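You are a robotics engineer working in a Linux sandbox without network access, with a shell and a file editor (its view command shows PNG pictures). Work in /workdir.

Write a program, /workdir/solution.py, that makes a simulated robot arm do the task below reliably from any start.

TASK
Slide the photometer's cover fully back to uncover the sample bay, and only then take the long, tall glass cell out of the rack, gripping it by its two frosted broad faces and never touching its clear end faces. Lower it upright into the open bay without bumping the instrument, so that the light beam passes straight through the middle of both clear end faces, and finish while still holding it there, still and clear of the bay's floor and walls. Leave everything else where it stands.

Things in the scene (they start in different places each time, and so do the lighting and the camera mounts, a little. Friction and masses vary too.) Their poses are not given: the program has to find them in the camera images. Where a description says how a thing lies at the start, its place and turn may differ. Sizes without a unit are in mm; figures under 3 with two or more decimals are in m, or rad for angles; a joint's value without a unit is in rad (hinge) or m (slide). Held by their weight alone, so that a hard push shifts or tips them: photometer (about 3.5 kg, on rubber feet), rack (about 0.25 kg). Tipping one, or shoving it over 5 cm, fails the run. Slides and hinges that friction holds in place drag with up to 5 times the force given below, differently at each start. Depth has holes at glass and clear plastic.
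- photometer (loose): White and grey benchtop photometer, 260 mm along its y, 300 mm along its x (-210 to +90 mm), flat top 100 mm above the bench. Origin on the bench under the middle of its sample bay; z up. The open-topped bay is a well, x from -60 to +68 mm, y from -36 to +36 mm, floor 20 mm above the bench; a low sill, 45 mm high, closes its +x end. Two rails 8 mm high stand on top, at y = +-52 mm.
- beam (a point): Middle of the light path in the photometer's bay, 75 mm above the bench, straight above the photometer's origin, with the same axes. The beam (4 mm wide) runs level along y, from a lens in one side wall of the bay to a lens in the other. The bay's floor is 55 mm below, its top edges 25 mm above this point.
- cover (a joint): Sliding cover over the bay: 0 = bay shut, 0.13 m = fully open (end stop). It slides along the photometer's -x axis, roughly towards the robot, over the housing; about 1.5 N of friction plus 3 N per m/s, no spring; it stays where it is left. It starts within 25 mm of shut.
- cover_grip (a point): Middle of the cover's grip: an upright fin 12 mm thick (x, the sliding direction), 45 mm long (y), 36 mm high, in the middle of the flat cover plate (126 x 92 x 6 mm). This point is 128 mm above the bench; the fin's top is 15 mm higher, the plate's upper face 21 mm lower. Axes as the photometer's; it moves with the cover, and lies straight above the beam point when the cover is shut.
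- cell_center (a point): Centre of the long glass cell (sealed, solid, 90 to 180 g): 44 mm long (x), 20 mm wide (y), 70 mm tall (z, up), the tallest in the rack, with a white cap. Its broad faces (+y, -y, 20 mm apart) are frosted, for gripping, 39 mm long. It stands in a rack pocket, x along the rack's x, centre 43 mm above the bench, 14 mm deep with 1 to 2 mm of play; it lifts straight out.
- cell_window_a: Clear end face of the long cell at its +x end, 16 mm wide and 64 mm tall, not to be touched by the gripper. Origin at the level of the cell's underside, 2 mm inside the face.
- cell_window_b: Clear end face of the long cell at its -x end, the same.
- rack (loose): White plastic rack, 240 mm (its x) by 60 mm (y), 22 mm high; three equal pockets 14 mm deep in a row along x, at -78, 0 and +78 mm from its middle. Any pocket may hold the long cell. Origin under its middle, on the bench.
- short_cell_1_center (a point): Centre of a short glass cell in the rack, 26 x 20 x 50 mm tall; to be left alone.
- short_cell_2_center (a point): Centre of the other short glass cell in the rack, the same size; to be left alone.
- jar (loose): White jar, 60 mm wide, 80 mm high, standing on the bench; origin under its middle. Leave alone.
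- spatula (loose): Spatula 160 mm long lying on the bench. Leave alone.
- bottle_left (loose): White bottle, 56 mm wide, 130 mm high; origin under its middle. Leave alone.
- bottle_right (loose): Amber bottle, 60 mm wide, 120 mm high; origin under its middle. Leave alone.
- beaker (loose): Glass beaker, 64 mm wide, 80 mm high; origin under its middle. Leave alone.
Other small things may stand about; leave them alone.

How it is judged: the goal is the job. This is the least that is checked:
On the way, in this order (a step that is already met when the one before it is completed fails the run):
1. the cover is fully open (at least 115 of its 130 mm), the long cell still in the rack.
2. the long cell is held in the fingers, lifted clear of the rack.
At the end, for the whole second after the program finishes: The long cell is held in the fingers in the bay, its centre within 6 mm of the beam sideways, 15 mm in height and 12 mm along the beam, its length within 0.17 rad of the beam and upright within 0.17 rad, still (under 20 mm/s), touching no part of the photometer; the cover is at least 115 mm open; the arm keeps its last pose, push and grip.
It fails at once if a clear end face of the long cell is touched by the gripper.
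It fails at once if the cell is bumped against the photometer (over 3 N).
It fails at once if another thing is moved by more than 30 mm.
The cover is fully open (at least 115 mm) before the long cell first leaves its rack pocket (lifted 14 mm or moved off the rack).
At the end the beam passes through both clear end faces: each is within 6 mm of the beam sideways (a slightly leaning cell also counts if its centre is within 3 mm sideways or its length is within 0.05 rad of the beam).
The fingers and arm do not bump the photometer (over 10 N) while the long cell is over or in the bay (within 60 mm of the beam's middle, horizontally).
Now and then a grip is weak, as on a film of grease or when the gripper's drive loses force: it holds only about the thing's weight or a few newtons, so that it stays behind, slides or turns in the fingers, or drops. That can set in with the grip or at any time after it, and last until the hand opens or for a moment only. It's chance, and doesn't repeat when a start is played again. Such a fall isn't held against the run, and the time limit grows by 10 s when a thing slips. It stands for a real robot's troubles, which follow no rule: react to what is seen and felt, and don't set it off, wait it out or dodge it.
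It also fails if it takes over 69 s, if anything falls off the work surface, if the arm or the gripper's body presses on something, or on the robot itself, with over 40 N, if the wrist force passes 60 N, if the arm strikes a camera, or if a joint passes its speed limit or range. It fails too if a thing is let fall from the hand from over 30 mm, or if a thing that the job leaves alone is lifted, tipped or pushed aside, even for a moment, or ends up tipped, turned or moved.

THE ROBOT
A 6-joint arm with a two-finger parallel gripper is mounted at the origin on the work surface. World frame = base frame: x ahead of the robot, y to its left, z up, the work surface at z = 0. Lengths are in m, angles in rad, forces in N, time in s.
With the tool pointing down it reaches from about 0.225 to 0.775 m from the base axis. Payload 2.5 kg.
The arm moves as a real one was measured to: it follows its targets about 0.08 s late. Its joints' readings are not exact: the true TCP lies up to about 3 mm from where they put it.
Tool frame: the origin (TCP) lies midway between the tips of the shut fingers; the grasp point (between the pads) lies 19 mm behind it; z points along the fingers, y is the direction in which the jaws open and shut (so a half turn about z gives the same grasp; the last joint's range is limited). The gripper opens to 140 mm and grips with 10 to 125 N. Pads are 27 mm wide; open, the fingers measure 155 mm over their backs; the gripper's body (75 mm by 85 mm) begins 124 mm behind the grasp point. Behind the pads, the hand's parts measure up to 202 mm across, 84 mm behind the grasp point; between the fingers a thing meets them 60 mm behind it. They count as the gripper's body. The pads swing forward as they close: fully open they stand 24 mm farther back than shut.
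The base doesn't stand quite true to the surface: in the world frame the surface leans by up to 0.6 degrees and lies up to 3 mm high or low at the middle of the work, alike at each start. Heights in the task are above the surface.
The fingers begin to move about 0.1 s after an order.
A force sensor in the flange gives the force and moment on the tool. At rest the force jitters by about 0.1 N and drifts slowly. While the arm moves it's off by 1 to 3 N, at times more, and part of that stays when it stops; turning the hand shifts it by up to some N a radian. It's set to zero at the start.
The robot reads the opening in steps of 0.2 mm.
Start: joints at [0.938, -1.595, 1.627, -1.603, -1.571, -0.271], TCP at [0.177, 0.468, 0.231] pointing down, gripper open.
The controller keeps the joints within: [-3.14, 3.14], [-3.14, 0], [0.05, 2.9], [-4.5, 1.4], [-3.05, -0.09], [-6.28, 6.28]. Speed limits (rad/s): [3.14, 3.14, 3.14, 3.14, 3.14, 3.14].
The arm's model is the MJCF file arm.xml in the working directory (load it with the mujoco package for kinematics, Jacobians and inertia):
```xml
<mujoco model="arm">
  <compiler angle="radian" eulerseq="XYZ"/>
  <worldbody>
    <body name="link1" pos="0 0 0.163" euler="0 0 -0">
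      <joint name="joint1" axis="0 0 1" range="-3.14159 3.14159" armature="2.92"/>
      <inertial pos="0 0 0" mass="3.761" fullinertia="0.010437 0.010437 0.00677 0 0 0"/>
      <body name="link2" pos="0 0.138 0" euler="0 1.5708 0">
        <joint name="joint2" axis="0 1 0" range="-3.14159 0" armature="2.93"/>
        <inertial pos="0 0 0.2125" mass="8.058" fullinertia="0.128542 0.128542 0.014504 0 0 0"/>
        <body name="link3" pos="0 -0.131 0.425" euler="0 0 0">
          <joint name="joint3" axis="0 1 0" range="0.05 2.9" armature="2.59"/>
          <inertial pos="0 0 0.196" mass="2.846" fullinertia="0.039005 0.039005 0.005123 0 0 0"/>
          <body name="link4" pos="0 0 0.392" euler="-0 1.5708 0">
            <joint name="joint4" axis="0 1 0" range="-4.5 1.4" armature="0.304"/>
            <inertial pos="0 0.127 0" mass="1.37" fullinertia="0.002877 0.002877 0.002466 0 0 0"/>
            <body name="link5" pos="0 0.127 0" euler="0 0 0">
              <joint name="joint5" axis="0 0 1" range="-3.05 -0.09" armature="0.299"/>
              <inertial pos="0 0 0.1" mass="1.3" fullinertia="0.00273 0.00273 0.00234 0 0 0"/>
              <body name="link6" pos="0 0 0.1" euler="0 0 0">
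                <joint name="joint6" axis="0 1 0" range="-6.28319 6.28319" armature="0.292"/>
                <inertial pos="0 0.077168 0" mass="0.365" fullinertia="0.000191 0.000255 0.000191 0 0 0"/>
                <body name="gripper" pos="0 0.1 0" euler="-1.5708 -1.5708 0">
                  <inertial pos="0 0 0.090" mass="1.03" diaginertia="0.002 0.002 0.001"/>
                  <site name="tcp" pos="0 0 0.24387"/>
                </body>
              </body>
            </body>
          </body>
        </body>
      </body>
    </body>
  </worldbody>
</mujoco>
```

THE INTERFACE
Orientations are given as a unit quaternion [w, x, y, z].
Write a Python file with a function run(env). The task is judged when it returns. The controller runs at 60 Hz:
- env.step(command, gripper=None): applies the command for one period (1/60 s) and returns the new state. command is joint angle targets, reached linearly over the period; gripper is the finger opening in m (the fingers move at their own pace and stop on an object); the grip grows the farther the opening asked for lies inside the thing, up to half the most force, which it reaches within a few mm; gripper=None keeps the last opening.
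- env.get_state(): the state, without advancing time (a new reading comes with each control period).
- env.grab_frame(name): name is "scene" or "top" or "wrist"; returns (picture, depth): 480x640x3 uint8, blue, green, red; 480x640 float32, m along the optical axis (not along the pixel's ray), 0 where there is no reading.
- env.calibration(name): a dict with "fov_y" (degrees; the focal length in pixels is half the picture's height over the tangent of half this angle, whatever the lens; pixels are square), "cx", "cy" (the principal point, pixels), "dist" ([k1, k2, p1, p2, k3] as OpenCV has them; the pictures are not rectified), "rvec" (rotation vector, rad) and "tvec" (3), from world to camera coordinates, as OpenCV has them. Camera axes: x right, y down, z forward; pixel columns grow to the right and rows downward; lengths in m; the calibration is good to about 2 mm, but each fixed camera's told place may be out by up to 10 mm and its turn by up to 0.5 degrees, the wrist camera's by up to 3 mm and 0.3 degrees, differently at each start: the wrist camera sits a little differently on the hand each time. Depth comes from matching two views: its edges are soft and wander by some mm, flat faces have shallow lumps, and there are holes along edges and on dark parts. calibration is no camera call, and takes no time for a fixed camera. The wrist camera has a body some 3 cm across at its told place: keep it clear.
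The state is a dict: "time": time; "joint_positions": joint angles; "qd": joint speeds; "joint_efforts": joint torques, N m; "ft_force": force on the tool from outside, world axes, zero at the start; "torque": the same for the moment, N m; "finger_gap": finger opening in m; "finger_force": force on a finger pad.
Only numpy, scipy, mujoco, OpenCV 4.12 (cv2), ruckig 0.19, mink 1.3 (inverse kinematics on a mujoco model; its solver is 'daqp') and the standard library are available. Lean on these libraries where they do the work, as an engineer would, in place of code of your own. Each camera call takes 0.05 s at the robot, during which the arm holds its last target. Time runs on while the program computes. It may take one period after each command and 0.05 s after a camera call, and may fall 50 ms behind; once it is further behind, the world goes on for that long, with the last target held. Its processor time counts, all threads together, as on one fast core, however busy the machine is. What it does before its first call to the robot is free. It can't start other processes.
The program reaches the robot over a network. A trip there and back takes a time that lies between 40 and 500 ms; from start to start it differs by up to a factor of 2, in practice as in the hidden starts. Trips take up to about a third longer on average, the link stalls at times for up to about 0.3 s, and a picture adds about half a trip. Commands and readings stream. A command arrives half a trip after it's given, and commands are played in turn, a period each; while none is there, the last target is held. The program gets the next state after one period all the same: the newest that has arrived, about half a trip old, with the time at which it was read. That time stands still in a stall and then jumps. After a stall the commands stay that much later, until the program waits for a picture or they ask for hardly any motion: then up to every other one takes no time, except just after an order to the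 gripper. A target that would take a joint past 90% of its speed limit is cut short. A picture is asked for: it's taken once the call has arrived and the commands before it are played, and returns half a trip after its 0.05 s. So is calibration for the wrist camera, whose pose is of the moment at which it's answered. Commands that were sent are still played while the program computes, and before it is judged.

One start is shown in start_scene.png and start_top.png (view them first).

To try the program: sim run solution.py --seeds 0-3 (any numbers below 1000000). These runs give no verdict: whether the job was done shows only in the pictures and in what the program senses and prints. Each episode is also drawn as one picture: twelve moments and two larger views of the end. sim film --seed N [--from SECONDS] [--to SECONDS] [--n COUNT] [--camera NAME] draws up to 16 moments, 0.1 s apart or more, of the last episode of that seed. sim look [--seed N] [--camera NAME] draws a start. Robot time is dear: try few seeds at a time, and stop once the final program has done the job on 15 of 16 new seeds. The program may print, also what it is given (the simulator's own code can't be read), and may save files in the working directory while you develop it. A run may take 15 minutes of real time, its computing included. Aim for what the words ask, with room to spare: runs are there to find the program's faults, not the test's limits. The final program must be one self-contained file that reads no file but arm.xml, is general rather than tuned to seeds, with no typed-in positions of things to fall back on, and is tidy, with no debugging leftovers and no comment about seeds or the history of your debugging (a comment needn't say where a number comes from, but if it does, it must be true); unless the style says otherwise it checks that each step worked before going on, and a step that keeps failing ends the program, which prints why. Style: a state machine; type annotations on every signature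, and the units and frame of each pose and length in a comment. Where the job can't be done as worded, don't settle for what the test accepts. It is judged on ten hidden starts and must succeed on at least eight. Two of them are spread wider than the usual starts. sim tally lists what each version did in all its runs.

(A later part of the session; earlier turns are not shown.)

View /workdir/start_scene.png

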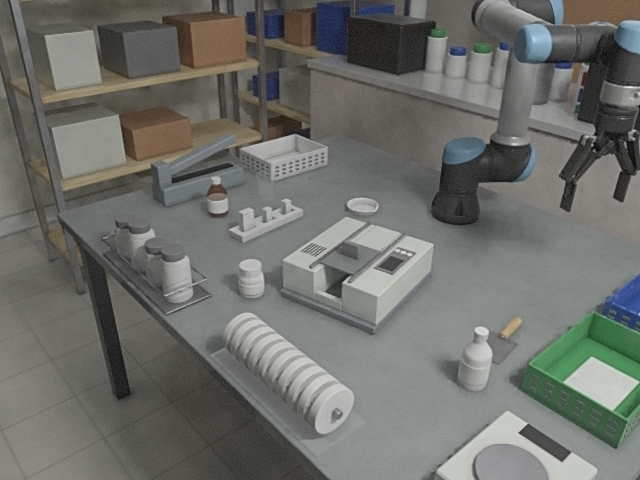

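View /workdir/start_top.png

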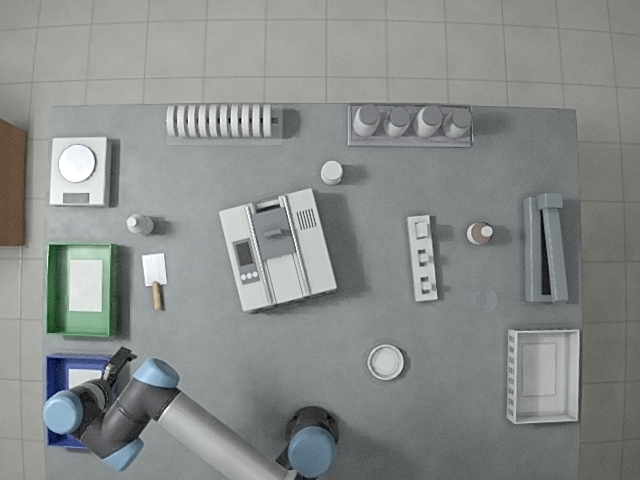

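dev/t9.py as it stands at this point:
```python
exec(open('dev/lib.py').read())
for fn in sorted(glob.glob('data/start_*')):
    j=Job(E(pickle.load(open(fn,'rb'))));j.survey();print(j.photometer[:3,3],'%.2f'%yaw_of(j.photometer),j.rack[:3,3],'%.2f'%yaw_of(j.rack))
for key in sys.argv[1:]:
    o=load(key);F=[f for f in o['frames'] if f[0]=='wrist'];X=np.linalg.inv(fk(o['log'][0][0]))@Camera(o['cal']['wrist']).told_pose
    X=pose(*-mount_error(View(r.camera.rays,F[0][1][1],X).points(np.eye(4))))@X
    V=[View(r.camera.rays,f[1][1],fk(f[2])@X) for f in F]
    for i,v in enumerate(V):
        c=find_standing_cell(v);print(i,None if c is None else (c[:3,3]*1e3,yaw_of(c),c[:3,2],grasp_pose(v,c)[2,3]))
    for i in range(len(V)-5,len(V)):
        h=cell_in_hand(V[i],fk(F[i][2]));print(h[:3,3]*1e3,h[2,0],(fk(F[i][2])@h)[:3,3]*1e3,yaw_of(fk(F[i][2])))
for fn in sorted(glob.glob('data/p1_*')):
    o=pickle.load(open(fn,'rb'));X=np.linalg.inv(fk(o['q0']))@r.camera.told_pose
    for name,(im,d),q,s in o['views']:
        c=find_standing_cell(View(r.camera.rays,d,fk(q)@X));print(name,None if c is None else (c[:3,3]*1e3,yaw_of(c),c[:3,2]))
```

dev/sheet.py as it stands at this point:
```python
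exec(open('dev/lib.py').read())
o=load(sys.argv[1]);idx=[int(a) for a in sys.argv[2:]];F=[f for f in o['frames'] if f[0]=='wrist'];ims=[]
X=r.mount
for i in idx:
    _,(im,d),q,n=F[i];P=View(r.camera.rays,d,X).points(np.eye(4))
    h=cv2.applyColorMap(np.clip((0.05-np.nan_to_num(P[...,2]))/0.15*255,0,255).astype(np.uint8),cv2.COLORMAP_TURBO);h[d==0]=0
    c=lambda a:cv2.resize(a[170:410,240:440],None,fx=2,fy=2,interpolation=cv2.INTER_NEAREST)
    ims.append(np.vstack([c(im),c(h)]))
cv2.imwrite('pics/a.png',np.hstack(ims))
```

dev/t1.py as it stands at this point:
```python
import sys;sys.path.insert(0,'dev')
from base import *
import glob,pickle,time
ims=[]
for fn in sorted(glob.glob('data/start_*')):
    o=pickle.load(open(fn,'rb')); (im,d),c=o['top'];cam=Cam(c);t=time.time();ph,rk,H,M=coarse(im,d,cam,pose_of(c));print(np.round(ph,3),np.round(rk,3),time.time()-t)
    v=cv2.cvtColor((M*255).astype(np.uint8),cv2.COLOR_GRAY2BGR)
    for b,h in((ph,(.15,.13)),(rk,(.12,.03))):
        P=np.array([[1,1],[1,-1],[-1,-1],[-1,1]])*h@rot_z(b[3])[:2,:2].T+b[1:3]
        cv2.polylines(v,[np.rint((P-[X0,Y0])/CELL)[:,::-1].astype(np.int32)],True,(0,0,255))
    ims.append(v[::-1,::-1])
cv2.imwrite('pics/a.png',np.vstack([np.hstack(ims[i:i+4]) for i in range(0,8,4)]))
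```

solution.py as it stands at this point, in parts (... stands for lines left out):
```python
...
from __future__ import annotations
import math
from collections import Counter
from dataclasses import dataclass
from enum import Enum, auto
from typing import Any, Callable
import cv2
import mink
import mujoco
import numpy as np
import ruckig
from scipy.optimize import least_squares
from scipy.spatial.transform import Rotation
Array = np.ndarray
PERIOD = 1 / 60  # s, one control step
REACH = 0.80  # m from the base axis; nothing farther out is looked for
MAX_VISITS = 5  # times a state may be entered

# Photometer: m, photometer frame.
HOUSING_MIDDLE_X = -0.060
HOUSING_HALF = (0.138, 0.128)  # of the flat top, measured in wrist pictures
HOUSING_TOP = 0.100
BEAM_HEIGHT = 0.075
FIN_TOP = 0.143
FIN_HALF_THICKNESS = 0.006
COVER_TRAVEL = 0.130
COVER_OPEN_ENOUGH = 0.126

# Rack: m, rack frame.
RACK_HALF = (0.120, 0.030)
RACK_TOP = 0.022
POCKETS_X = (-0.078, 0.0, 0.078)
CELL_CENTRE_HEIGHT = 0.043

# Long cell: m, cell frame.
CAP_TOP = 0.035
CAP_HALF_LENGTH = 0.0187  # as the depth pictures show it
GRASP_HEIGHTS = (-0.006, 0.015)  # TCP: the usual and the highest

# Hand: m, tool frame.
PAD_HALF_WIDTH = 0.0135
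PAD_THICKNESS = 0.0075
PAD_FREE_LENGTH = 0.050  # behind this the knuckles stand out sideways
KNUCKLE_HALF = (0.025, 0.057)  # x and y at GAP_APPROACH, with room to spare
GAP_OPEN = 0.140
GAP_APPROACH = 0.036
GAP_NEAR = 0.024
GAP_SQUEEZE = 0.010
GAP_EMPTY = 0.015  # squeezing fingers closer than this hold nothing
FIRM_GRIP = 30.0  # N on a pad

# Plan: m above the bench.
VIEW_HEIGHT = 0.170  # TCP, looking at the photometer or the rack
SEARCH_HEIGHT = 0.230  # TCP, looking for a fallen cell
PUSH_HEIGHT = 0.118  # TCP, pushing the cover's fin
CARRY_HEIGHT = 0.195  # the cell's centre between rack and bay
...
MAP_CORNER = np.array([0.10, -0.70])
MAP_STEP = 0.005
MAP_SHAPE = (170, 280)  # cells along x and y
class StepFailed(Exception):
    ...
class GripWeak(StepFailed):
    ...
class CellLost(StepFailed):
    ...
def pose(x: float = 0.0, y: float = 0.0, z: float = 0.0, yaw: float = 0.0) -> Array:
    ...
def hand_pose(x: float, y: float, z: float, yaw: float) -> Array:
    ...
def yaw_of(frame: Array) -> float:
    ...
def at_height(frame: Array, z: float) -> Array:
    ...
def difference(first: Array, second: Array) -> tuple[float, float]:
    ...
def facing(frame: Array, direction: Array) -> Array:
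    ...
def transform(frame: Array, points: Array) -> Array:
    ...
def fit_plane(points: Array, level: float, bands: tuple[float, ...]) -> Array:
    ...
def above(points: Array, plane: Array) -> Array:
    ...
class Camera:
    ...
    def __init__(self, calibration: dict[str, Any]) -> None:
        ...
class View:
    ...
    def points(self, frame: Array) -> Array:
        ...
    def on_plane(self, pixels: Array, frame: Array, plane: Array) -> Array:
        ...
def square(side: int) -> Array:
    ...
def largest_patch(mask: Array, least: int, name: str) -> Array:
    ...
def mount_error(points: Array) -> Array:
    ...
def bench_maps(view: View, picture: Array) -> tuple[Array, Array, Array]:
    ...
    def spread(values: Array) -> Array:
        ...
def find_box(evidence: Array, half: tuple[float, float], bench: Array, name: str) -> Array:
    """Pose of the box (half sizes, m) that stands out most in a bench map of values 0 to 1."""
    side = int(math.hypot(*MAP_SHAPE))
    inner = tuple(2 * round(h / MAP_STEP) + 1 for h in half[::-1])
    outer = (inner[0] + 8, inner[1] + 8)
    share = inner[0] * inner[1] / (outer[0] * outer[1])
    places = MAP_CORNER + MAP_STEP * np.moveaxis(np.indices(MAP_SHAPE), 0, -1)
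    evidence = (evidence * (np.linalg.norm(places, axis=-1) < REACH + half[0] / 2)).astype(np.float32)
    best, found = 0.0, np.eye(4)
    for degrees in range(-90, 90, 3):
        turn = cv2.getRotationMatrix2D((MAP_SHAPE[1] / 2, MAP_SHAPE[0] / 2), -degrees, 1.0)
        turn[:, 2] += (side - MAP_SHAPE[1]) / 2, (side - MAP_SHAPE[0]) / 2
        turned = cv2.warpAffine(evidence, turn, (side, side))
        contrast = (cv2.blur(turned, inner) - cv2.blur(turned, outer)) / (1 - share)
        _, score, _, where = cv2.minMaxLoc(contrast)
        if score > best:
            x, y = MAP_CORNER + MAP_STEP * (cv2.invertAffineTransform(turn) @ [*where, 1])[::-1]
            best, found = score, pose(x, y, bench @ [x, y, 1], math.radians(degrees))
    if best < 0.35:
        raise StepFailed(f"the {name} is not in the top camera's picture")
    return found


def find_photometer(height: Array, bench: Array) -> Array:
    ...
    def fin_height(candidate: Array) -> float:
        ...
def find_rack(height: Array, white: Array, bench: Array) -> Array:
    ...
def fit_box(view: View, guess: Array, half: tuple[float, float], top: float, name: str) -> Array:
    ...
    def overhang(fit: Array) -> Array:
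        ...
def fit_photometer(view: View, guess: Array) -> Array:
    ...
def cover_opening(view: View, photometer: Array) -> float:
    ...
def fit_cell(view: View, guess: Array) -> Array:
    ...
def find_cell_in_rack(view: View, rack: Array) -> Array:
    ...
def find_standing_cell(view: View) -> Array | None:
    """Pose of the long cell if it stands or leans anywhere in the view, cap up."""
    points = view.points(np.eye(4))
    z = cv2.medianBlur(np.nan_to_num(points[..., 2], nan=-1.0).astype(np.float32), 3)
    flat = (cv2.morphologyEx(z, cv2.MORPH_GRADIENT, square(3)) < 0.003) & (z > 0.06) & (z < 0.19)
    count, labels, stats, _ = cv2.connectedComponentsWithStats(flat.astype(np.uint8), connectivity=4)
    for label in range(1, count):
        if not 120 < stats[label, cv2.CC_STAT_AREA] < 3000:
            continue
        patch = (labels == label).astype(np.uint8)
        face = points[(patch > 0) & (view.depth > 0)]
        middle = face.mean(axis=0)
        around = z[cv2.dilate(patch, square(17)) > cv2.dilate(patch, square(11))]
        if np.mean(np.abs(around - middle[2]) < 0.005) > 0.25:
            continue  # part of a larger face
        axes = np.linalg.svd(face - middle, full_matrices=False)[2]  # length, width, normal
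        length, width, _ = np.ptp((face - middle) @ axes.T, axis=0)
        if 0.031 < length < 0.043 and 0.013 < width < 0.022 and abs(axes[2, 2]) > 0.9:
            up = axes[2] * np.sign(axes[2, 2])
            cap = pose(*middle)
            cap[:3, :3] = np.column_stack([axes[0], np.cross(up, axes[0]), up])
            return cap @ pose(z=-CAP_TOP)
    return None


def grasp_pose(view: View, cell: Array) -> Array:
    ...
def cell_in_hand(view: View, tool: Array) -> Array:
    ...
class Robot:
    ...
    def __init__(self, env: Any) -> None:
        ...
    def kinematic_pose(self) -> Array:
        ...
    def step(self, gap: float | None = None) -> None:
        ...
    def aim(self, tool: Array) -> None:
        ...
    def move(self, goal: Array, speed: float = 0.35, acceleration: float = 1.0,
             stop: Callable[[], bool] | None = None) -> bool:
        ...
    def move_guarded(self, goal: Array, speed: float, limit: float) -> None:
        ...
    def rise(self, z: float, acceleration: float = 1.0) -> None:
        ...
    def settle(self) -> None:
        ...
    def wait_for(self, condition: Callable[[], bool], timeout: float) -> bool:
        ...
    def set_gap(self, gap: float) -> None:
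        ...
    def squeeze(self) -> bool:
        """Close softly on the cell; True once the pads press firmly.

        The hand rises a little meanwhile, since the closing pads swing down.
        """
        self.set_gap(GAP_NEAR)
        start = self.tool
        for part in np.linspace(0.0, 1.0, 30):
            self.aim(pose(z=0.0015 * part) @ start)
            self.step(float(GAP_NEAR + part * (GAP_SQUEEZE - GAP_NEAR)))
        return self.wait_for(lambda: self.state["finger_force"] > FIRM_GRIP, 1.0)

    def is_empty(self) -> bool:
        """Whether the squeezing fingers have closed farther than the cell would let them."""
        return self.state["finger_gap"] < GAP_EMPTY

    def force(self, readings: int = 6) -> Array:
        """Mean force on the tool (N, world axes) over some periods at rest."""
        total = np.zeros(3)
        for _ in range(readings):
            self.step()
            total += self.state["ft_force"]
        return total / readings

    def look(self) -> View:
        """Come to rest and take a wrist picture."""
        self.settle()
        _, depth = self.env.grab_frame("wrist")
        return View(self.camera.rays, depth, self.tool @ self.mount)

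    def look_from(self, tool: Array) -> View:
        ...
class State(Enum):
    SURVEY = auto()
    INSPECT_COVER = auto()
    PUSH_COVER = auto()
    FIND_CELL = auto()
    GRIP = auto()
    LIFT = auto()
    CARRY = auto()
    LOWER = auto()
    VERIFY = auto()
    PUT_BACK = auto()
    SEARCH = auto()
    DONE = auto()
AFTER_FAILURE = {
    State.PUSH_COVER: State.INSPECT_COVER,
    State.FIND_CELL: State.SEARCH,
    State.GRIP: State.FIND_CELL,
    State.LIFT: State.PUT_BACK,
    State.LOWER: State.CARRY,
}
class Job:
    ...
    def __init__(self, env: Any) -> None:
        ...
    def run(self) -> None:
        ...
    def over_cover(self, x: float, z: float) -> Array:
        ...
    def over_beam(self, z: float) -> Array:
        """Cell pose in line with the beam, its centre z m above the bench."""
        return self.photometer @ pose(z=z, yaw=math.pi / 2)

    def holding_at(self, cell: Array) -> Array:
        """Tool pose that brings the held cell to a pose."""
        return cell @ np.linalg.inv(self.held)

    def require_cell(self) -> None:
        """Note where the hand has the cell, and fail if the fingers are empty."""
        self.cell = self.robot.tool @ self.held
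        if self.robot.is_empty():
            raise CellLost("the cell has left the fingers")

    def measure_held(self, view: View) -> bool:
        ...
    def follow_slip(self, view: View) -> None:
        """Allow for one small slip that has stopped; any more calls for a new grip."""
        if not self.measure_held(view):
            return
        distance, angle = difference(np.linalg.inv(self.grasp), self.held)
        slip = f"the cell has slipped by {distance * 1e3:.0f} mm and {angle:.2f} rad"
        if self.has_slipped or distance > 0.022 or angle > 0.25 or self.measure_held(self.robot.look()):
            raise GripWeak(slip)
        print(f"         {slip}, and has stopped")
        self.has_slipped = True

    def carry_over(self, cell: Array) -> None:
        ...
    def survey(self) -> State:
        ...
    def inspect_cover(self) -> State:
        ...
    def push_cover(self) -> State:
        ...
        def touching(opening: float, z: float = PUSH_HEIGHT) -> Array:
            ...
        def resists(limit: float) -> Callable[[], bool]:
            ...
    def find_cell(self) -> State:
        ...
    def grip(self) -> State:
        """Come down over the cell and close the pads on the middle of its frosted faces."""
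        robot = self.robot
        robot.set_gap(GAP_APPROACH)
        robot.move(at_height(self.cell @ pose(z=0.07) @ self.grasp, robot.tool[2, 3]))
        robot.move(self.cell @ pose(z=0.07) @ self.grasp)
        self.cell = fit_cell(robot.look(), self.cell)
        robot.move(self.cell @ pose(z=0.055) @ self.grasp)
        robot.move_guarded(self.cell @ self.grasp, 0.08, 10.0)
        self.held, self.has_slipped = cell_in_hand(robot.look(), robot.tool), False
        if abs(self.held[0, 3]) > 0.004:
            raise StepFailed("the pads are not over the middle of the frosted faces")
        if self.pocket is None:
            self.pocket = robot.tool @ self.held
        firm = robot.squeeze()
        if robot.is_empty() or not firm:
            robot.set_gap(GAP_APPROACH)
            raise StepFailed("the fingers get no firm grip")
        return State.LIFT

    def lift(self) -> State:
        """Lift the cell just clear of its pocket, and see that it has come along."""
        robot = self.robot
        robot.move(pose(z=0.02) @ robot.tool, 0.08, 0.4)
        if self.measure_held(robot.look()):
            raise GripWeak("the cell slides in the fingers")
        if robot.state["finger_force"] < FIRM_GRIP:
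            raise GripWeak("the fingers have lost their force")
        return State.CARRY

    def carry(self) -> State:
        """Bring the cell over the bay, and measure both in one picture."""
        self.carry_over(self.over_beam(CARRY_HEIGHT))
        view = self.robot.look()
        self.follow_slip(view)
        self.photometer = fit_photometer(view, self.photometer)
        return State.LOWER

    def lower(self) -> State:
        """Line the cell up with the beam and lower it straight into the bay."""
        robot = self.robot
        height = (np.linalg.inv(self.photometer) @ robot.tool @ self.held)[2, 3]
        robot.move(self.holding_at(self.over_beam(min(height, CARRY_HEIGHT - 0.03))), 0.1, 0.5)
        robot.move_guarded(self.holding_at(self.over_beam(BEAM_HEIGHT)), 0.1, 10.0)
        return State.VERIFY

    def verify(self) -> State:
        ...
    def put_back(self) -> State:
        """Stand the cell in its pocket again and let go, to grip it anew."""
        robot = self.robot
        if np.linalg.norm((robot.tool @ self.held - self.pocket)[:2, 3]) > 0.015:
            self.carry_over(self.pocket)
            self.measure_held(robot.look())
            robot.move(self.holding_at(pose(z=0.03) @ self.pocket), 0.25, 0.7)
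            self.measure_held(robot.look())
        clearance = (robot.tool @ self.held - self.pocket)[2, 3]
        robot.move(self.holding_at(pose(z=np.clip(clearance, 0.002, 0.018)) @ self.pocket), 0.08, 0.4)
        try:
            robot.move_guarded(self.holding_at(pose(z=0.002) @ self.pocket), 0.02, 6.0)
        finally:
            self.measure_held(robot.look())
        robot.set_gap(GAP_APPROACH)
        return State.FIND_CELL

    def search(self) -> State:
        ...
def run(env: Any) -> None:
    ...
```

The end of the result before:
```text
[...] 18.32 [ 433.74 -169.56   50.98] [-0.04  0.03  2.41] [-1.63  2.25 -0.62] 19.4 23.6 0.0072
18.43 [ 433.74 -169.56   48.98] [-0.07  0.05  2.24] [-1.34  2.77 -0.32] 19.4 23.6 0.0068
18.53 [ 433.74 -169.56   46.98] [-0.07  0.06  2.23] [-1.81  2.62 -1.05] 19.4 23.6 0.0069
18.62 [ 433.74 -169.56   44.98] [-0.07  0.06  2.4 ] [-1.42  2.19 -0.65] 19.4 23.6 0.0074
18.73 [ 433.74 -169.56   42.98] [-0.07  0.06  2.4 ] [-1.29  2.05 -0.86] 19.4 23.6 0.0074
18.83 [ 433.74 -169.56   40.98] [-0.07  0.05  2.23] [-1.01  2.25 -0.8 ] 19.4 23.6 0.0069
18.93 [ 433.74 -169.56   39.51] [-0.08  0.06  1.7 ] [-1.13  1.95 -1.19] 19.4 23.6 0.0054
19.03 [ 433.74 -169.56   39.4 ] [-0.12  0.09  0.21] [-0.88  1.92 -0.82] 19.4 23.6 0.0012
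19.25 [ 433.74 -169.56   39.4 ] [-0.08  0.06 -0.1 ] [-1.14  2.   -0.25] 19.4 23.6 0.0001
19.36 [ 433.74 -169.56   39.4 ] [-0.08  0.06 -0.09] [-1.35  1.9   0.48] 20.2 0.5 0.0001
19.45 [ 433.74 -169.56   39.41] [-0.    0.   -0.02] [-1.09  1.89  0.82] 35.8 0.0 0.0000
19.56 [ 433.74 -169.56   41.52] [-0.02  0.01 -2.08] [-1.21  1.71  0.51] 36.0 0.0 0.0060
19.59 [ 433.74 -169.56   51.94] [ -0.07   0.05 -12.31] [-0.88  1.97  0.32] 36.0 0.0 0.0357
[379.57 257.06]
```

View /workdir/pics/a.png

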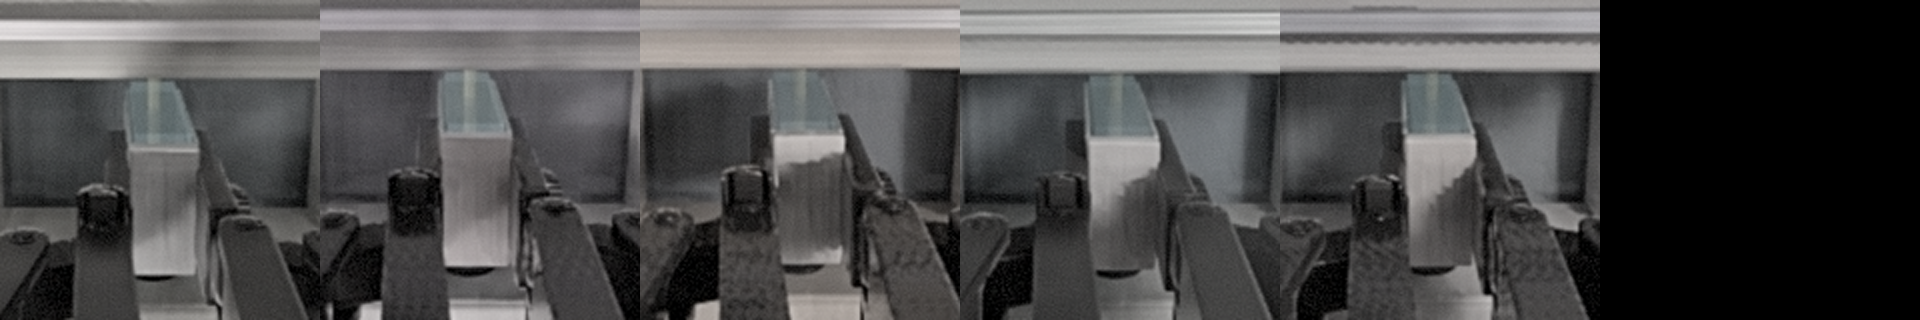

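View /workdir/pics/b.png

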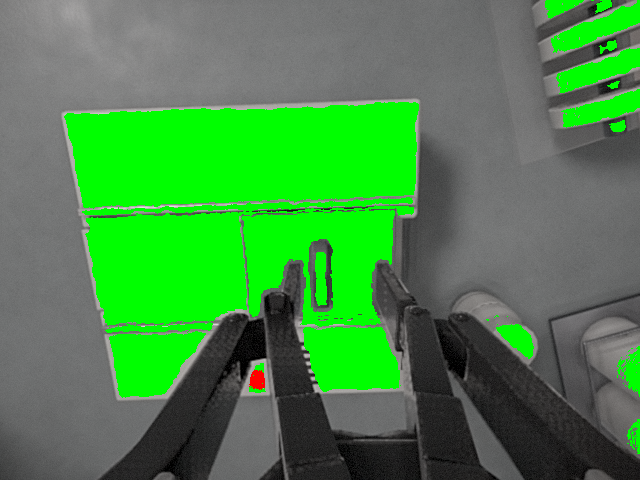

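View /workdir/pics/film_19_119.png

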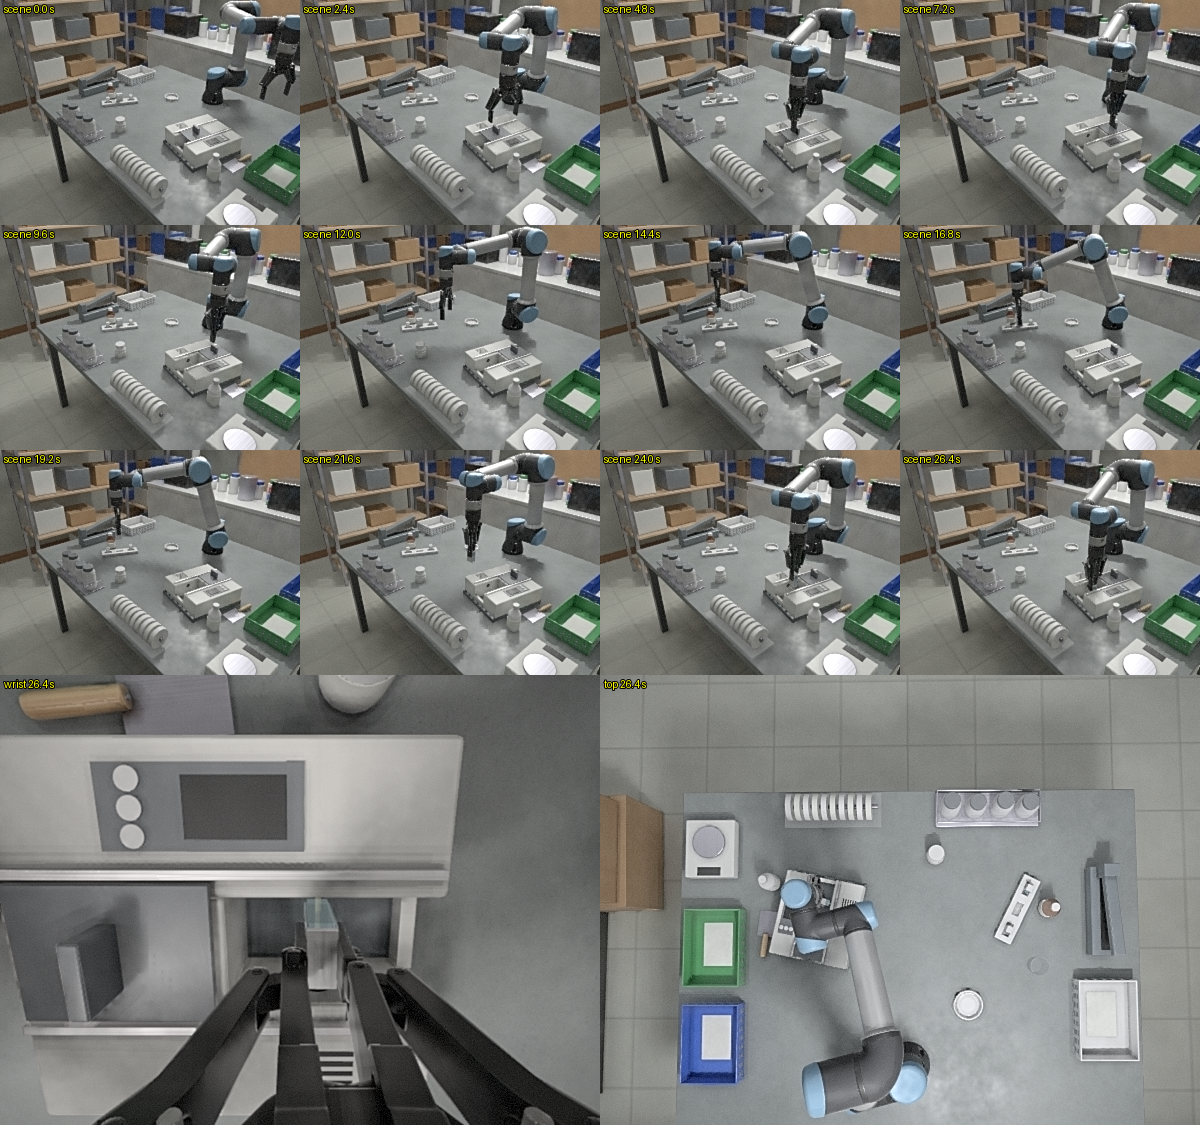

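```bash
cd /workdir; python - <<'E'
exec(open('dev/ed.py').read())
rep('''        if np.mean(np.abs(around - middle[2]) < 0.005) > 0.25:
            continue  # part of a larger face
''','''        if np.mean(around > middle[2] - 0.005) > 0.35:
            continue  # part of a larger face, or seen through a gap
''')
rep("FIRM_GRIP = 30.0  # N on a pad","FIRM_GRIP = 45.0  # N on a pad; a sound squeeze gives about 60")
rep('''    def force(self''','''    def is_slack(self) -> bool:
        """Whether the pads press less than a sound squeeze does."""
        return self.state["finger_force"] < FIRM_GRIP

    def force(self''')
rep('''self.wait_for(lambda: self.state["finger_force"] > FIRM_GRIP, 1.0)''','''self.wait_for(lambda: not self.is_slack(), 1.0)''')
between('''        """Lift the cell just clear''','''    def carry(self)''','''        """Lift the cell just clear of its pocket and then to carrying height, checking the grip."""
        robot = self.robot
        clear = pose(z=0.02) @ robot.tool
        high = at_height(robot.tool, self.holding_at(self.over_beam(CARRY_HEIGHT))[2, 3])
        for goal in (clear, high):
            robot.move(goal, acceleration=0.6, stop=robot.is_slack)
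            if self.measure_held(robot.look()):
                raise GripWeak("the cell slides in the fingers")
            if robot.is_slack():
                raise GripWeak("the fingers have lost their force")
        return State.CARRY

''')
between('''        if np.linalg.norm((robot.tool @ self.held - self.pocket)[:2, 3])''','''        clearance = ''','''        if np.linalg.norm((robot.tool @ self.held - self.pocket)[:2, 3]) > 0.02:
            self.carry_over(self.pocket)
            self.measure_held(robot.look())
        if (robot.tool @ self.held - self.pocket)[2, 3] > 0.03:
            robot.move(self.holding_at(pose(z=0.025) @ self.pocket), 0.25, 0.7)
            self.measure_held(robot.look())
''')
save()
E
python dev/t9.py 839359 | grep -E "^(ph|rk|3|4|9)" | cut -c1-60
cat > dev/inject.py <<'E'

# ---- dev fault injection: loosen the fingers for N periods, DELAY periods into a state
_m,_delay,_n,_gap=open('dev/mode.txt').read().split();_delay=int(_delay);_n=int(_n);_gap=float(_gap);_k=[None]
_orig=getattr(Job,_m)
def _w(self):
    if _k[0] is None:_k[0]=-_delay
    return _orig(self)
setattr(Job,_m,_w)
_step=_Rec.step
def _s(s,q,g=None):
    if _k[0] is not None:
        _k[0]+=1
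        if _k[0]==1:g=_gap;print('INJECT')
        if _k[0]==1+_n and g is None:g=GAP_SQUEEZE
    return _step(s,q,g)
_Rec.step=_s
E
cat > dev/inj.sh <<'E'
cd /workdir; echo $2 $3 $4 $5 > dev/mode.txt; cat solution.py dev/tail.py dev/inject.py > dev/inj.py; sim run dev/inj.py --seeds $1 | sed -n '1,2p;/LIFT/,$p'
E
bash dev/inj.sh 103 carry 40 4 0.0205; bash dev/inj.sh 109 verify 0 30 0.0205
```

```text
3 (array([ 413.245, -288.849,   47.298]), 3.0930526535115863
4 (array([ 411.625, -288.66 ,   47.182]), 3.0643275442378233
9 None
ph_hi None
ph_lo None
ph_closed None
ph_50 None
rk_hi (array([ 406.361, -174.037,   45.349]), -2.97792525557
rk_lo (array([ 406.759, -174.887,   45.518]), -2.99600417151
ph_hi None
ph_lo None
ph_closed None
ph_50 None
rk_hi (array([ 410.728, -291.588,   47.282]), 3.042420487955
rk_lo (array([ 411.34 , -291.025,   47.278]), 3.082353601287
seed 103: ran (27.55 s, 0.42 s of it while the program computed)
  peaks (forces smoothed over 0.04 s; joint_speed as a share of its limit): {'wrist_N': 10.42, 'joint_speed': 0.49}
     18.4 s  LIFT
     20.7 s  CARRY
    INJECT
             the cell has slipped by 15 mm and 0.01 rad, and has stopped
     23.8 s  LOWER
     25.9 s  VERIFY
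             the cell is 0.0 mm and 0.004 rad from its goal
    Done: the cell is held in the beam.
    data/r_17116440469.pkl
seed 103 drawn, picture: /workdir/pics/film_20_103.png
1 run
seed 109: ran (27.27 s, 0.38 s of it while the program computed)
  peaks (forces smoothed over 0.04 s; joint_speed as a share of its limit): {'wrist_N': 11.62, 'joint_speed': 0.49}
     18.9 s  LIFT
     20.8 s  CARRY
     23.4 s  LOWER
     25.7 s  VERIFY
    INJECT
             the cell is 0.3 mm and 0.005 rad from its goal
    Done: the cell is held in the beam.
    data/r_17177001272.pkl
seed 109 drawn, picture: /workdir/pics/film_21_109.png
1 run
```

```bash
cd /workdir; bash dev/inj.sh 109 lower 100 25 0.0205; bash dev/inj.sh 114 carry 40 5 0.0205;  bash dev/inj.sh 104 lift 3 25 0.0205
```

```text
seed 109: ran (28.77 s, 0.53 s of it while the program computed)
  peaks (forces smoothed over 0.04 s; joint_speed as a share of its limit): {'wrist_N': 12.14, 'joint_speed': 0.49}
     18.9 s  LIFT
     20.9 s  CARRY
     23.4 s  LOWER
    INJECT
     25.7 s  VERIFY
             the cell has slipped by 22 mm and 0.00 rad, and has stopped
             the cell is 20.8 mm and 0.012 rad from its goal
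     25.9 s  LOWER
     27.1 s  VERIFY
             the cell is 1.0 mm and 0.015 rad from its goal
    Done: the cell is held in the beam.
    data/r_17257819734.pkl
seed 109 drawn, picture: /workdir/pics/film_22_109.png
1 run
seed 114: ran (43.12 s, 1.03 s of it while the program computed)
  peaks (forces smoothed over 0.04 s; joint_speed as a share of its limit): {'wrist_N': 9.21, 'joint_speed': 0.55}
     18.0 s  LIFT
     20.0 s  CARRY
    INJECT
             failed: the cell has slipped by 25 mm and 0.00 rad
     22.1 s  PUT_BACK
     28.5 s  FIND_CELL
     29.9 s  GRIP
     34.8 s  LIFT
     36.9 s  CARRY
     39.0 s  LOWER
     41.3 s  VERIFY
             the cell is 0.4 mm and 0.008 rad from its goal
    Done: the cell is held in the beam.
    data/r_17371115317.pkl
seed 114 drawn, picture: /workdir/pics/film_23_114.png
1 run
seed 104: ran (33.84 s, 0.55 s of it while the program computed)
  peaks (forces smoothed over 0.04 s; joint_speed as a share of its limit): {'wrist_N': 6.69, 'joint_speed': 0.25}
     17.5 s  LIFT
    INJECT
             failed: the cell slides in the fingers
     18.1 s  PUT_BACK
     19.1 s  FIND_CELL
     20.6 s  GRIP
     25.4 s  LIFT
     27.4 s  CARRY
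     30.0 s  LOWER
     32.2 s  VERIFY
             the cell is 0.7 mm and 0.007 rad from its goal
    Done: the cell is held in the beam.
    data/r_17447973931.pkl
seed 104 drawn, picture: /workdir/pics/film_24_104.png
1 run
```

```bash
cd /workdir; python -c "
exec(open('dev/lib.py').read())
np.set_printoptions(precision=2)
trace(load('115317'),24,29,8);print();trace(load('819734'),25,27.2,5)"; sim film --seed 114 --from 22 --to 30 --n 12 --camera wrist
```

```text
24.02 [ 506.06 -126.73  213.03] [11.89 32.81 -0.06] [-3.46  3.   -0.53] 16.8 63.9 0.2434
24.17 [ 496.59 -152.91  213.03] [ 9.51 26.12 -0.02] [-2.92  2.5  -0.7 ] 16.8 63.9 0.1941
24.29 [ 490.12 -170.8   213.03] [ 7.   19.36 -0.08] [-3.87  3.77 -1.99] 16.8 63.9 0.1446
24.43 [ 486.67 -180.33  213.03] [ 3.78 10.51 -0.09] [-4.16  3.8  -1.88] 16.8 63.9 0.0792
24.57 [ 485.94 -182.35  213.03] [ 1.56  4.46 -0.09] [-3.75  3.47 -1.99] 16.8 63.9 0.0335
24.70 [ 485.94 -182.35  213.03] [ 0.05  0.29 -0.1 ] [-4.28  3.13 -1.45] 16.8 63.9 0.0031
24.97 [ 485.94 -182.35  212.91] [-0.05  0.02  0.03] [-4.04  3.74 -1.51] 16.8 63.9 0.0004
25.09 [ 485.93 -182.35  207.47] [-0.    0.    5.25] [-4.03  3.84 -0.79] 16.8 63.9 0.0139
25.23 [ 485.91 -182.35  189.97] [ 0.12 -0.06 16.57] [-3.98  4.19 -0.73] 16.8 63.9 0.0430
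25.37 [ 485.87 -182.35  160.77] [ 0.26 -0.15 28.82] [-4.43  3.56 -0.12] 16.8 63.9 0.0751
25.49 [ 485.83 -182.36  127.93] [ 0.23 -0.12 34.61] [-3.08  3.07 -0.54] 16.8 63.9 0.0919
25.63 [ 485.8  -182.36  102.45] [ 0.    0.02 25.41] [-4.77  4.32 -1.52] 16.8 63.9 0.0694
25.77 [ 485.78 -182.36   89.33] [-0.24  0.18 13.11] [-4.62  3.77 -2.04] 16.8 63.9 0.0374
25.90 [ 485.78 -182.36   86.96] [-0.3   0.2   2.44] [-3.8   2.72 -1.28] 16.8 63.9 0.0083
26.03 [ 485.78 -182.36   86.96] [-0.17  0.11 -0.17] [-4.19  3.42 -1.16] 16.8 63.9 0.0005
26.51 [ 485.73 -182.36   86.11] [-0.01  0.05  0.75] [-4.35  3.28 -1.18] 16.8 63.9 0.0015
26.64 [ 485.46 -182.37   82.02] [0.24 0.02 3.73] [-4.04  3.35 -0.52] 16.8 63.9 0.0069
26.77 [ 485.33 -182.38   80.  ] [0.06 0.05 1.78] [-4.18  4.02 -1.29] 16.8 63.9 0.0034
26.91 [ 485.33 -182.38   79.98] [-0.09  0.08 -0.09] [-4.16  3.37 -1.08] 16.8 63.9 0.0002
27.04 [ 485.33 -182.38   79.92] [-0.06  0.04 -0.03] [-4.15  3.35 -0.78] 16.8 63.9 0.0003
27.18 [ 485.33 -182.38   77.9 ] [-0.03  0.02  1.83] [-4.06  3.44 -0.7 ] 16.8 63.9 0.0050
27.31 [ 485.33 -182.38   75.23] [-0.03  0.02  2.43] [-3.58  3.05 -1.1 ] 16.8 63.9 0.0067
27.44 [ 485.33 -182.38   72.56] [-0.06  0.04  2.41] [-4.2   3.6  -1.56] 16.8 63.9 0.0068
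27.57 [ 485.33 -182.38   69.9 ] [-0.06  0.04  2.55] [-4.07  3.85 -0.57] 16.8 63.9 0.0071
27.71 [ 485.33 -182.38   67.23] [-0.06  0.04  2.57] [-3.3   3.55 -1.46] 16.8 63.9 0.0072
27.84 [ 485.33 -182.38   64.63] [-0.06  0.04  2.5 ] [-3.47  2.99 -1.06] 16.8 63.9 0.0070
27.97 [ 485.33 -182.38   63.98] [-0.08  0.05  0.74] [-3.64  3.37 -1.39] 16.8 63.9 0.0024
28.21 [ 485.33 -182.38   63.98] [-0.06  0.04 -0.09] [-4.36  3.07 -1.21] 16.8 63.9 0.0001
28.38 [ 485.33 -182.38   63.98] [-0.06  0.04 -0.08] [-4.29  3.18 -1.21] 16.8 63.9 0.0001
28.52 [ 485.33 -182.38   64.15] [-0.   -0.   -0.17] [-4.12  3.12 -0.23] 36.0 0.0 0.0005
28.65 [ 485.33 -182.38   71.93] [-0.06  0.04 -7.8 ] [-4.5   3.12 -0.6 ] 36.0 0.0 0.0207
28.78 [ 485.33 -182.38   96.79] [ -0.29   0.19 -26.35] [-4.55  3.94 -2.14] 36.0 0.0 0.0689
28.92 [ 485.33 -182.38  131.82] [ -0.26   0.17 -38.76] [-4.07  2.79 -1.92] 36.0 0.0 0.1004

25.04 [496.76 248.68 118.37] [-0.05 -0.01 11.5 ] [ 0.19 -1.34  0.82] 18.3 60.9 0.0296
25.12 [496.76 248.68 110.04] [-0.05 -0.01 12.33] [ 0.52 -1.25  0.7 ] 18.3 60.9 0.0318
25.21 [496.76 248.68 101.7 ] [-0.06 -0.01 11.49] [-0.78 -0.55 -0.31] 18.3 60.9 0.0297
25.29 [496.76 248.68  93.37] [-0.06 -0.01 11.5 ] [ 0.17 -1.16 -0.29] 18.3 60.9 0.0297
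25.38 [496.76 248.68  85.19] [-0.06 -0.01 11.33] [ 0.21 -1.49 -0.65] 18.3 60.9 0.0294
25.46 [496.76 248.68  78.49] [-0.03 -0.    9.81] [ 0.43 -1.58  0.59] 20.4 0.0 0.0254
25.54 [496.76 248.68  74.47] [-0.04 -0.03  6.51] [-1.16 -0.52  0.11] 20.4 0.2 0.0170
25.62 [496.76 248.68  73.06] [-0.09 -0.04  2.79] [ 0.22 -0.26  0.6 ] 20.4 0.1 0.0077
25.71 [496.76 248.68  72.95] [-0.06 -0.04  0.5 ] [ 0.38 -0.82  1.37] 20.4 0.3 0.0017
25.91 [496.76 248.68  72.95] [0.16 0.03 0.26] [-0.63 -0.78  3.93] 16.8 62.6 0.0003
26.12 [496.78 248.85  72.95] [ 0.14 -0.14  0.26] [-0.6  -0.75  3.83] 16.8 62.6 0.0013
26.19 [496.85 249.58  72.96] [ 0.08 -0.81  0.25] [-0.64 -1.49  3.89] 16.8 62.6 0.0063
26.27 [496.9  250.11  72.97] [ 0.12 -0.88  0.25] [-0.46 -1.91  4.  ] 16.8 62.6 0.0065
26.36 [496.9  250.14  72.97] [ 0.21 -0.38  0.28] [-0.27 -1.79  4.34] 16.8 62.7 0.0021
26.45 [496.9  250.14  72.97] [ 0.24 -0.2   0.31] [-0.29 -2.35  4.48] 16.8 62.7 0.0006
26.53 [496.9  250.14  72.97] [ 0.25 -0.18  0.31] [-0.44 -2.41  4.41] 16.8 62.7 0.0005
26.62 [496.9  250.14  73.28] [ 0.24 -0.17 -0.01] [-0.48 -2.41  4.56] 16.8 62.7 0.0009
26.70 [496.9  250.14  75.4 ] [ 0.18 -0.15 -2.03] [-0.1  -1.93  1.92] 16.8 62.5 0.0059
26.78 [496.9  250.14  80.02] [-0.15 -0.06 -5.66] [-0.45 -0.48 -1.74] 16.8 62.2 0.0139
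26.86 [496.9  250.14  85.72] [-0.22 -0.06 -8.26] [ 0.34 -1.21 -2.21] 16.8 62.2 0.0202
26.95 [496.9  250.14  90.65] [-0.13 -0.04 -7.33] [-0.31 -1.52 -0.65] 16.8 62.2 0.0181
27.03 [496.9  250.14  93.19] [-0.03 -0.   -4.48] [-0.09 -1.68  0.02] 16.8 62.2 0.0113
27.11 [496.9  250.14  93.68] [ 0.06  0.01 -1.61] [ 0.01 -0.73 -0.31] 16.8 62.2 0.0044
27.20 [496.9  250.14  93.68] [ 0.04  0.01 -0.13] [ 0.18 -0.96 -1.71] 16.8 62.2 0.0006
picture: /workdir/pics/part_0_114.png
```

```bash
cd /workdir; python - <<'E'
exec(open('dev/ed.py').read())
rep("GAP_EMPTY = 0.015  # squeezing fingers closer than this hold nothing\n","")
rep('''        """Whether the squeezing fingers have closed farther than the cell would let them."""
        return self.state["finger_gap"] < GAP_EMPTY''','''        """Whether the squeezing fingers have closed on nothing."""
        return self.state["finger_gap"] < GAP_SQUEEZE + 0.004 and self.is_slack()''')
rep("self.is_slack(), 1.0)","self.is_slack(), 1.5)")
rep('''        firm = robot.squeeze()
        if robot.is_empty() or not firm:''','''        if not robot.squeeze():''')
rep('''        _, depth = self.env.grab_frame("wrist")
''','''        _, depth = self.env.grab_frame("wrist")
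        self.state = self.env.get_state()
''')
rep("distance > 0.022 or","distance > 0.017 or")
rep("self.over_beam(min(height, CARRY_HEIGHT - 0.03))), 0.1, 0.5)","self.over_beam(height)), 0.1, 0.5)")
rep('''        height = (np.linalg.inv(self.photometer) @ robot.tool @ self.held)[2, 3]
''','''        height = np.clip(self.held_in_photometer()[2, 3], BEAM_HEIGHT, CARRY_HEIGHT - 0.03)
''')
rep('''    def require_cell(self)''','''    def held_in_photometer(self) -> Array:
        """The held cell's pose in the photometer frame."""
        return np.linalg.inv(self.photometer) @ self.robot.tool @ self.held

    def rests_in_bay(self) -> bool:
        """Whether the held cell has slid down onto the bay's floor."""
        cell = self.held_in_photometer()
        lowest = transform(cell, CELL_LOWER_EDGES)[:, 2].min()
        return bool(np.linalg.norm(cell[:2, 3]) < 0.04 and lowest < BAY_FLOOR + 0.004)

    def require_cell(self)''')
rep("BEAM_HEIGHT = 0.075\n","BAY_FLOOR = 0.020\nBEAM_HEIGHT = 0.075\n")
rep("GRASP_HEIGHTS =","CELL_LOWER_EDGES = np.array([[-0.022, 0.0, -0.035], [0.022, 0.0, -0.035]])\nGRASP_HEIGHTS =")
rep('''        """Stand the cell in its pocket again and let go, to grip it anew."""
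        robot = self.robot
''','''        """Let go of the cell to grip it anew: in its pocket, unless it already stands in the bay."""
        robot = self.robot
        if self.rests_in_bay():
            robot.set_gap(GAP_APPROACH)
            return State.SEARCH
''')
rep("if best < 0.35:","if best < 0.25:")
save()
E
cat > dev/t10.py <<'E'
exec(open('dev/lib.py').read())
import solution as S
src=open('solution.py').read().replace("    if best < 0.25:","    LAST[:]=[best,evidence,found]\n    if best < 0.0:");S.LAST=[];exec(src,S.__dict__)
for fn in sorted(glob.glob('data/start_*')+glob.glob('data/r_*')):
    o=pickle.load(open(fn,'rb'))
    if 'top' in o:(pic,d),c=o['top']
    else:c=o['cal']['top'];pic,d=[f for f in o['frames'] if f[0]=='top'][0][1]
    cam=Camera(c);h,w,b=bench_maps(View(cam.rays,d,cam.told_pose),pic);p=S.find_photometer(h,b);s0=S.LAST[0]
    k=S.find_rack(h,w,b);s,e,f=S.LAST
    pl=MAP_CORNER + MAP_STEP * np.moveaxis(np.indices(MAP_SHAPE), 0, -1);loc=transform(np.linalg.inv(k),np.dstack([pl,h*0]))
    e=e*~((abs(loc[...,0])<.13)&(abs(loc[...,1])<.04));k2=S.find_box(e,RACK_HALF,b,'')
    print('%.2f yaw %.2f | %.2f next %.2f'%(s0,yaw_of(p),s,S.LAST[0]),k2[:2,3])
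E
python dev/t10.py; bash dev/inj.sh 121 lower 100 25 0.0205
```

```text
0.89 yaw -0.26 | 0.64 next 0.30 [0.133 0.694]
0.91 yaw 0.26 | 0.60 next 0.34 [0.422 0.664]
0.92 yaw 0.26 | 0.61 next 0.36 [0.427 0.664]
0.91 yaw -0.31 | 0.65 next 0.28 [ 0.671 -0.049]
0.88 yaw 0.10 | 0.57 next 0.33 [ 0.182 -0.667]
0.88 yaw -0.21 | 0.68 next 0.39 [0.117 0.702]
0.92 yaw 0.05 | 0.66 next 0.31 [ 0.198 -0.667]
0.88 yaw -0.21 | 0.70 next 0.29 [0.353 0.663]
0.91 yaw -0.21 | 0.67 next 0.32 [0.372 0.666]
0.91 yaw 0.21 | 0.62 next 0.35 [0.368 0.667]
0.92 yaw -0.10 | 0.57 next 0.33 [ 0.218 -0.667]
0.90 yaw -0.10 | 0.56 next 0.33 [ 0.213 -0.667]
0.89 yaw 0.10 | 0.66 next 0.32 [0.103 0.702]
0.89 yaw -0.21 | 0.60 next 0.32 [ 0.213 -0.667]
0.90 yaw -0.26 | 0.69 next 0.34 [0.513 0.435]
0.88 yaw 0.05 | 0.61 next 0.29 [0.427 0.664]
0.92 yaw 0.26 | 0.60 next 0.35 [0.358 0.663]
0.91 yaw -0.26 | 0.64 next 0.32 [0.372 0.661]
0.90 yaw -0.26 | 0.67 next 0.33 [ 0.183 -0.586]
0.88 yaw -0.10 | 0.70 next 0.36 [0.136 0.68 ]
0.89 yaw -0.10 | 0.62 next 0.39 [0.115 0.684]
0.90 yaw -0.16 | 0.66 next 0.26 [0.732 0.077]
seed 121: ran (37.67 s, 0.62 s of it while the program computed)
  peaks (forces smoothed over 0.04 s; joint_speed as a share of its limit): {'wrist_N': 6.31, 'joint_speed': 0.32}
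     17.9 s  LIFT
     20.1 s  CARRY
     22.3 s  LOWER
    INJECT
     24.4 s  VERIFY
             failed: the cell has slipped by 22 mm and 0.00 rad
     24.7 s  PUT_BACK
     24.9 s  SEARCH
     26.6 s  GRIP
     31.2 s  LIFT
     33.3 s  CARRY
     33.8 s  LOWER
     36.0 s  VERIFY
             the cell is 0.4 mm and 0.000 rad from its goal
    Done: the cell is held in the beam.
    data/r_17622609969.pkl
seed 121 drawn, picture: /workdir/pics/film_25_121.png
1 run
```

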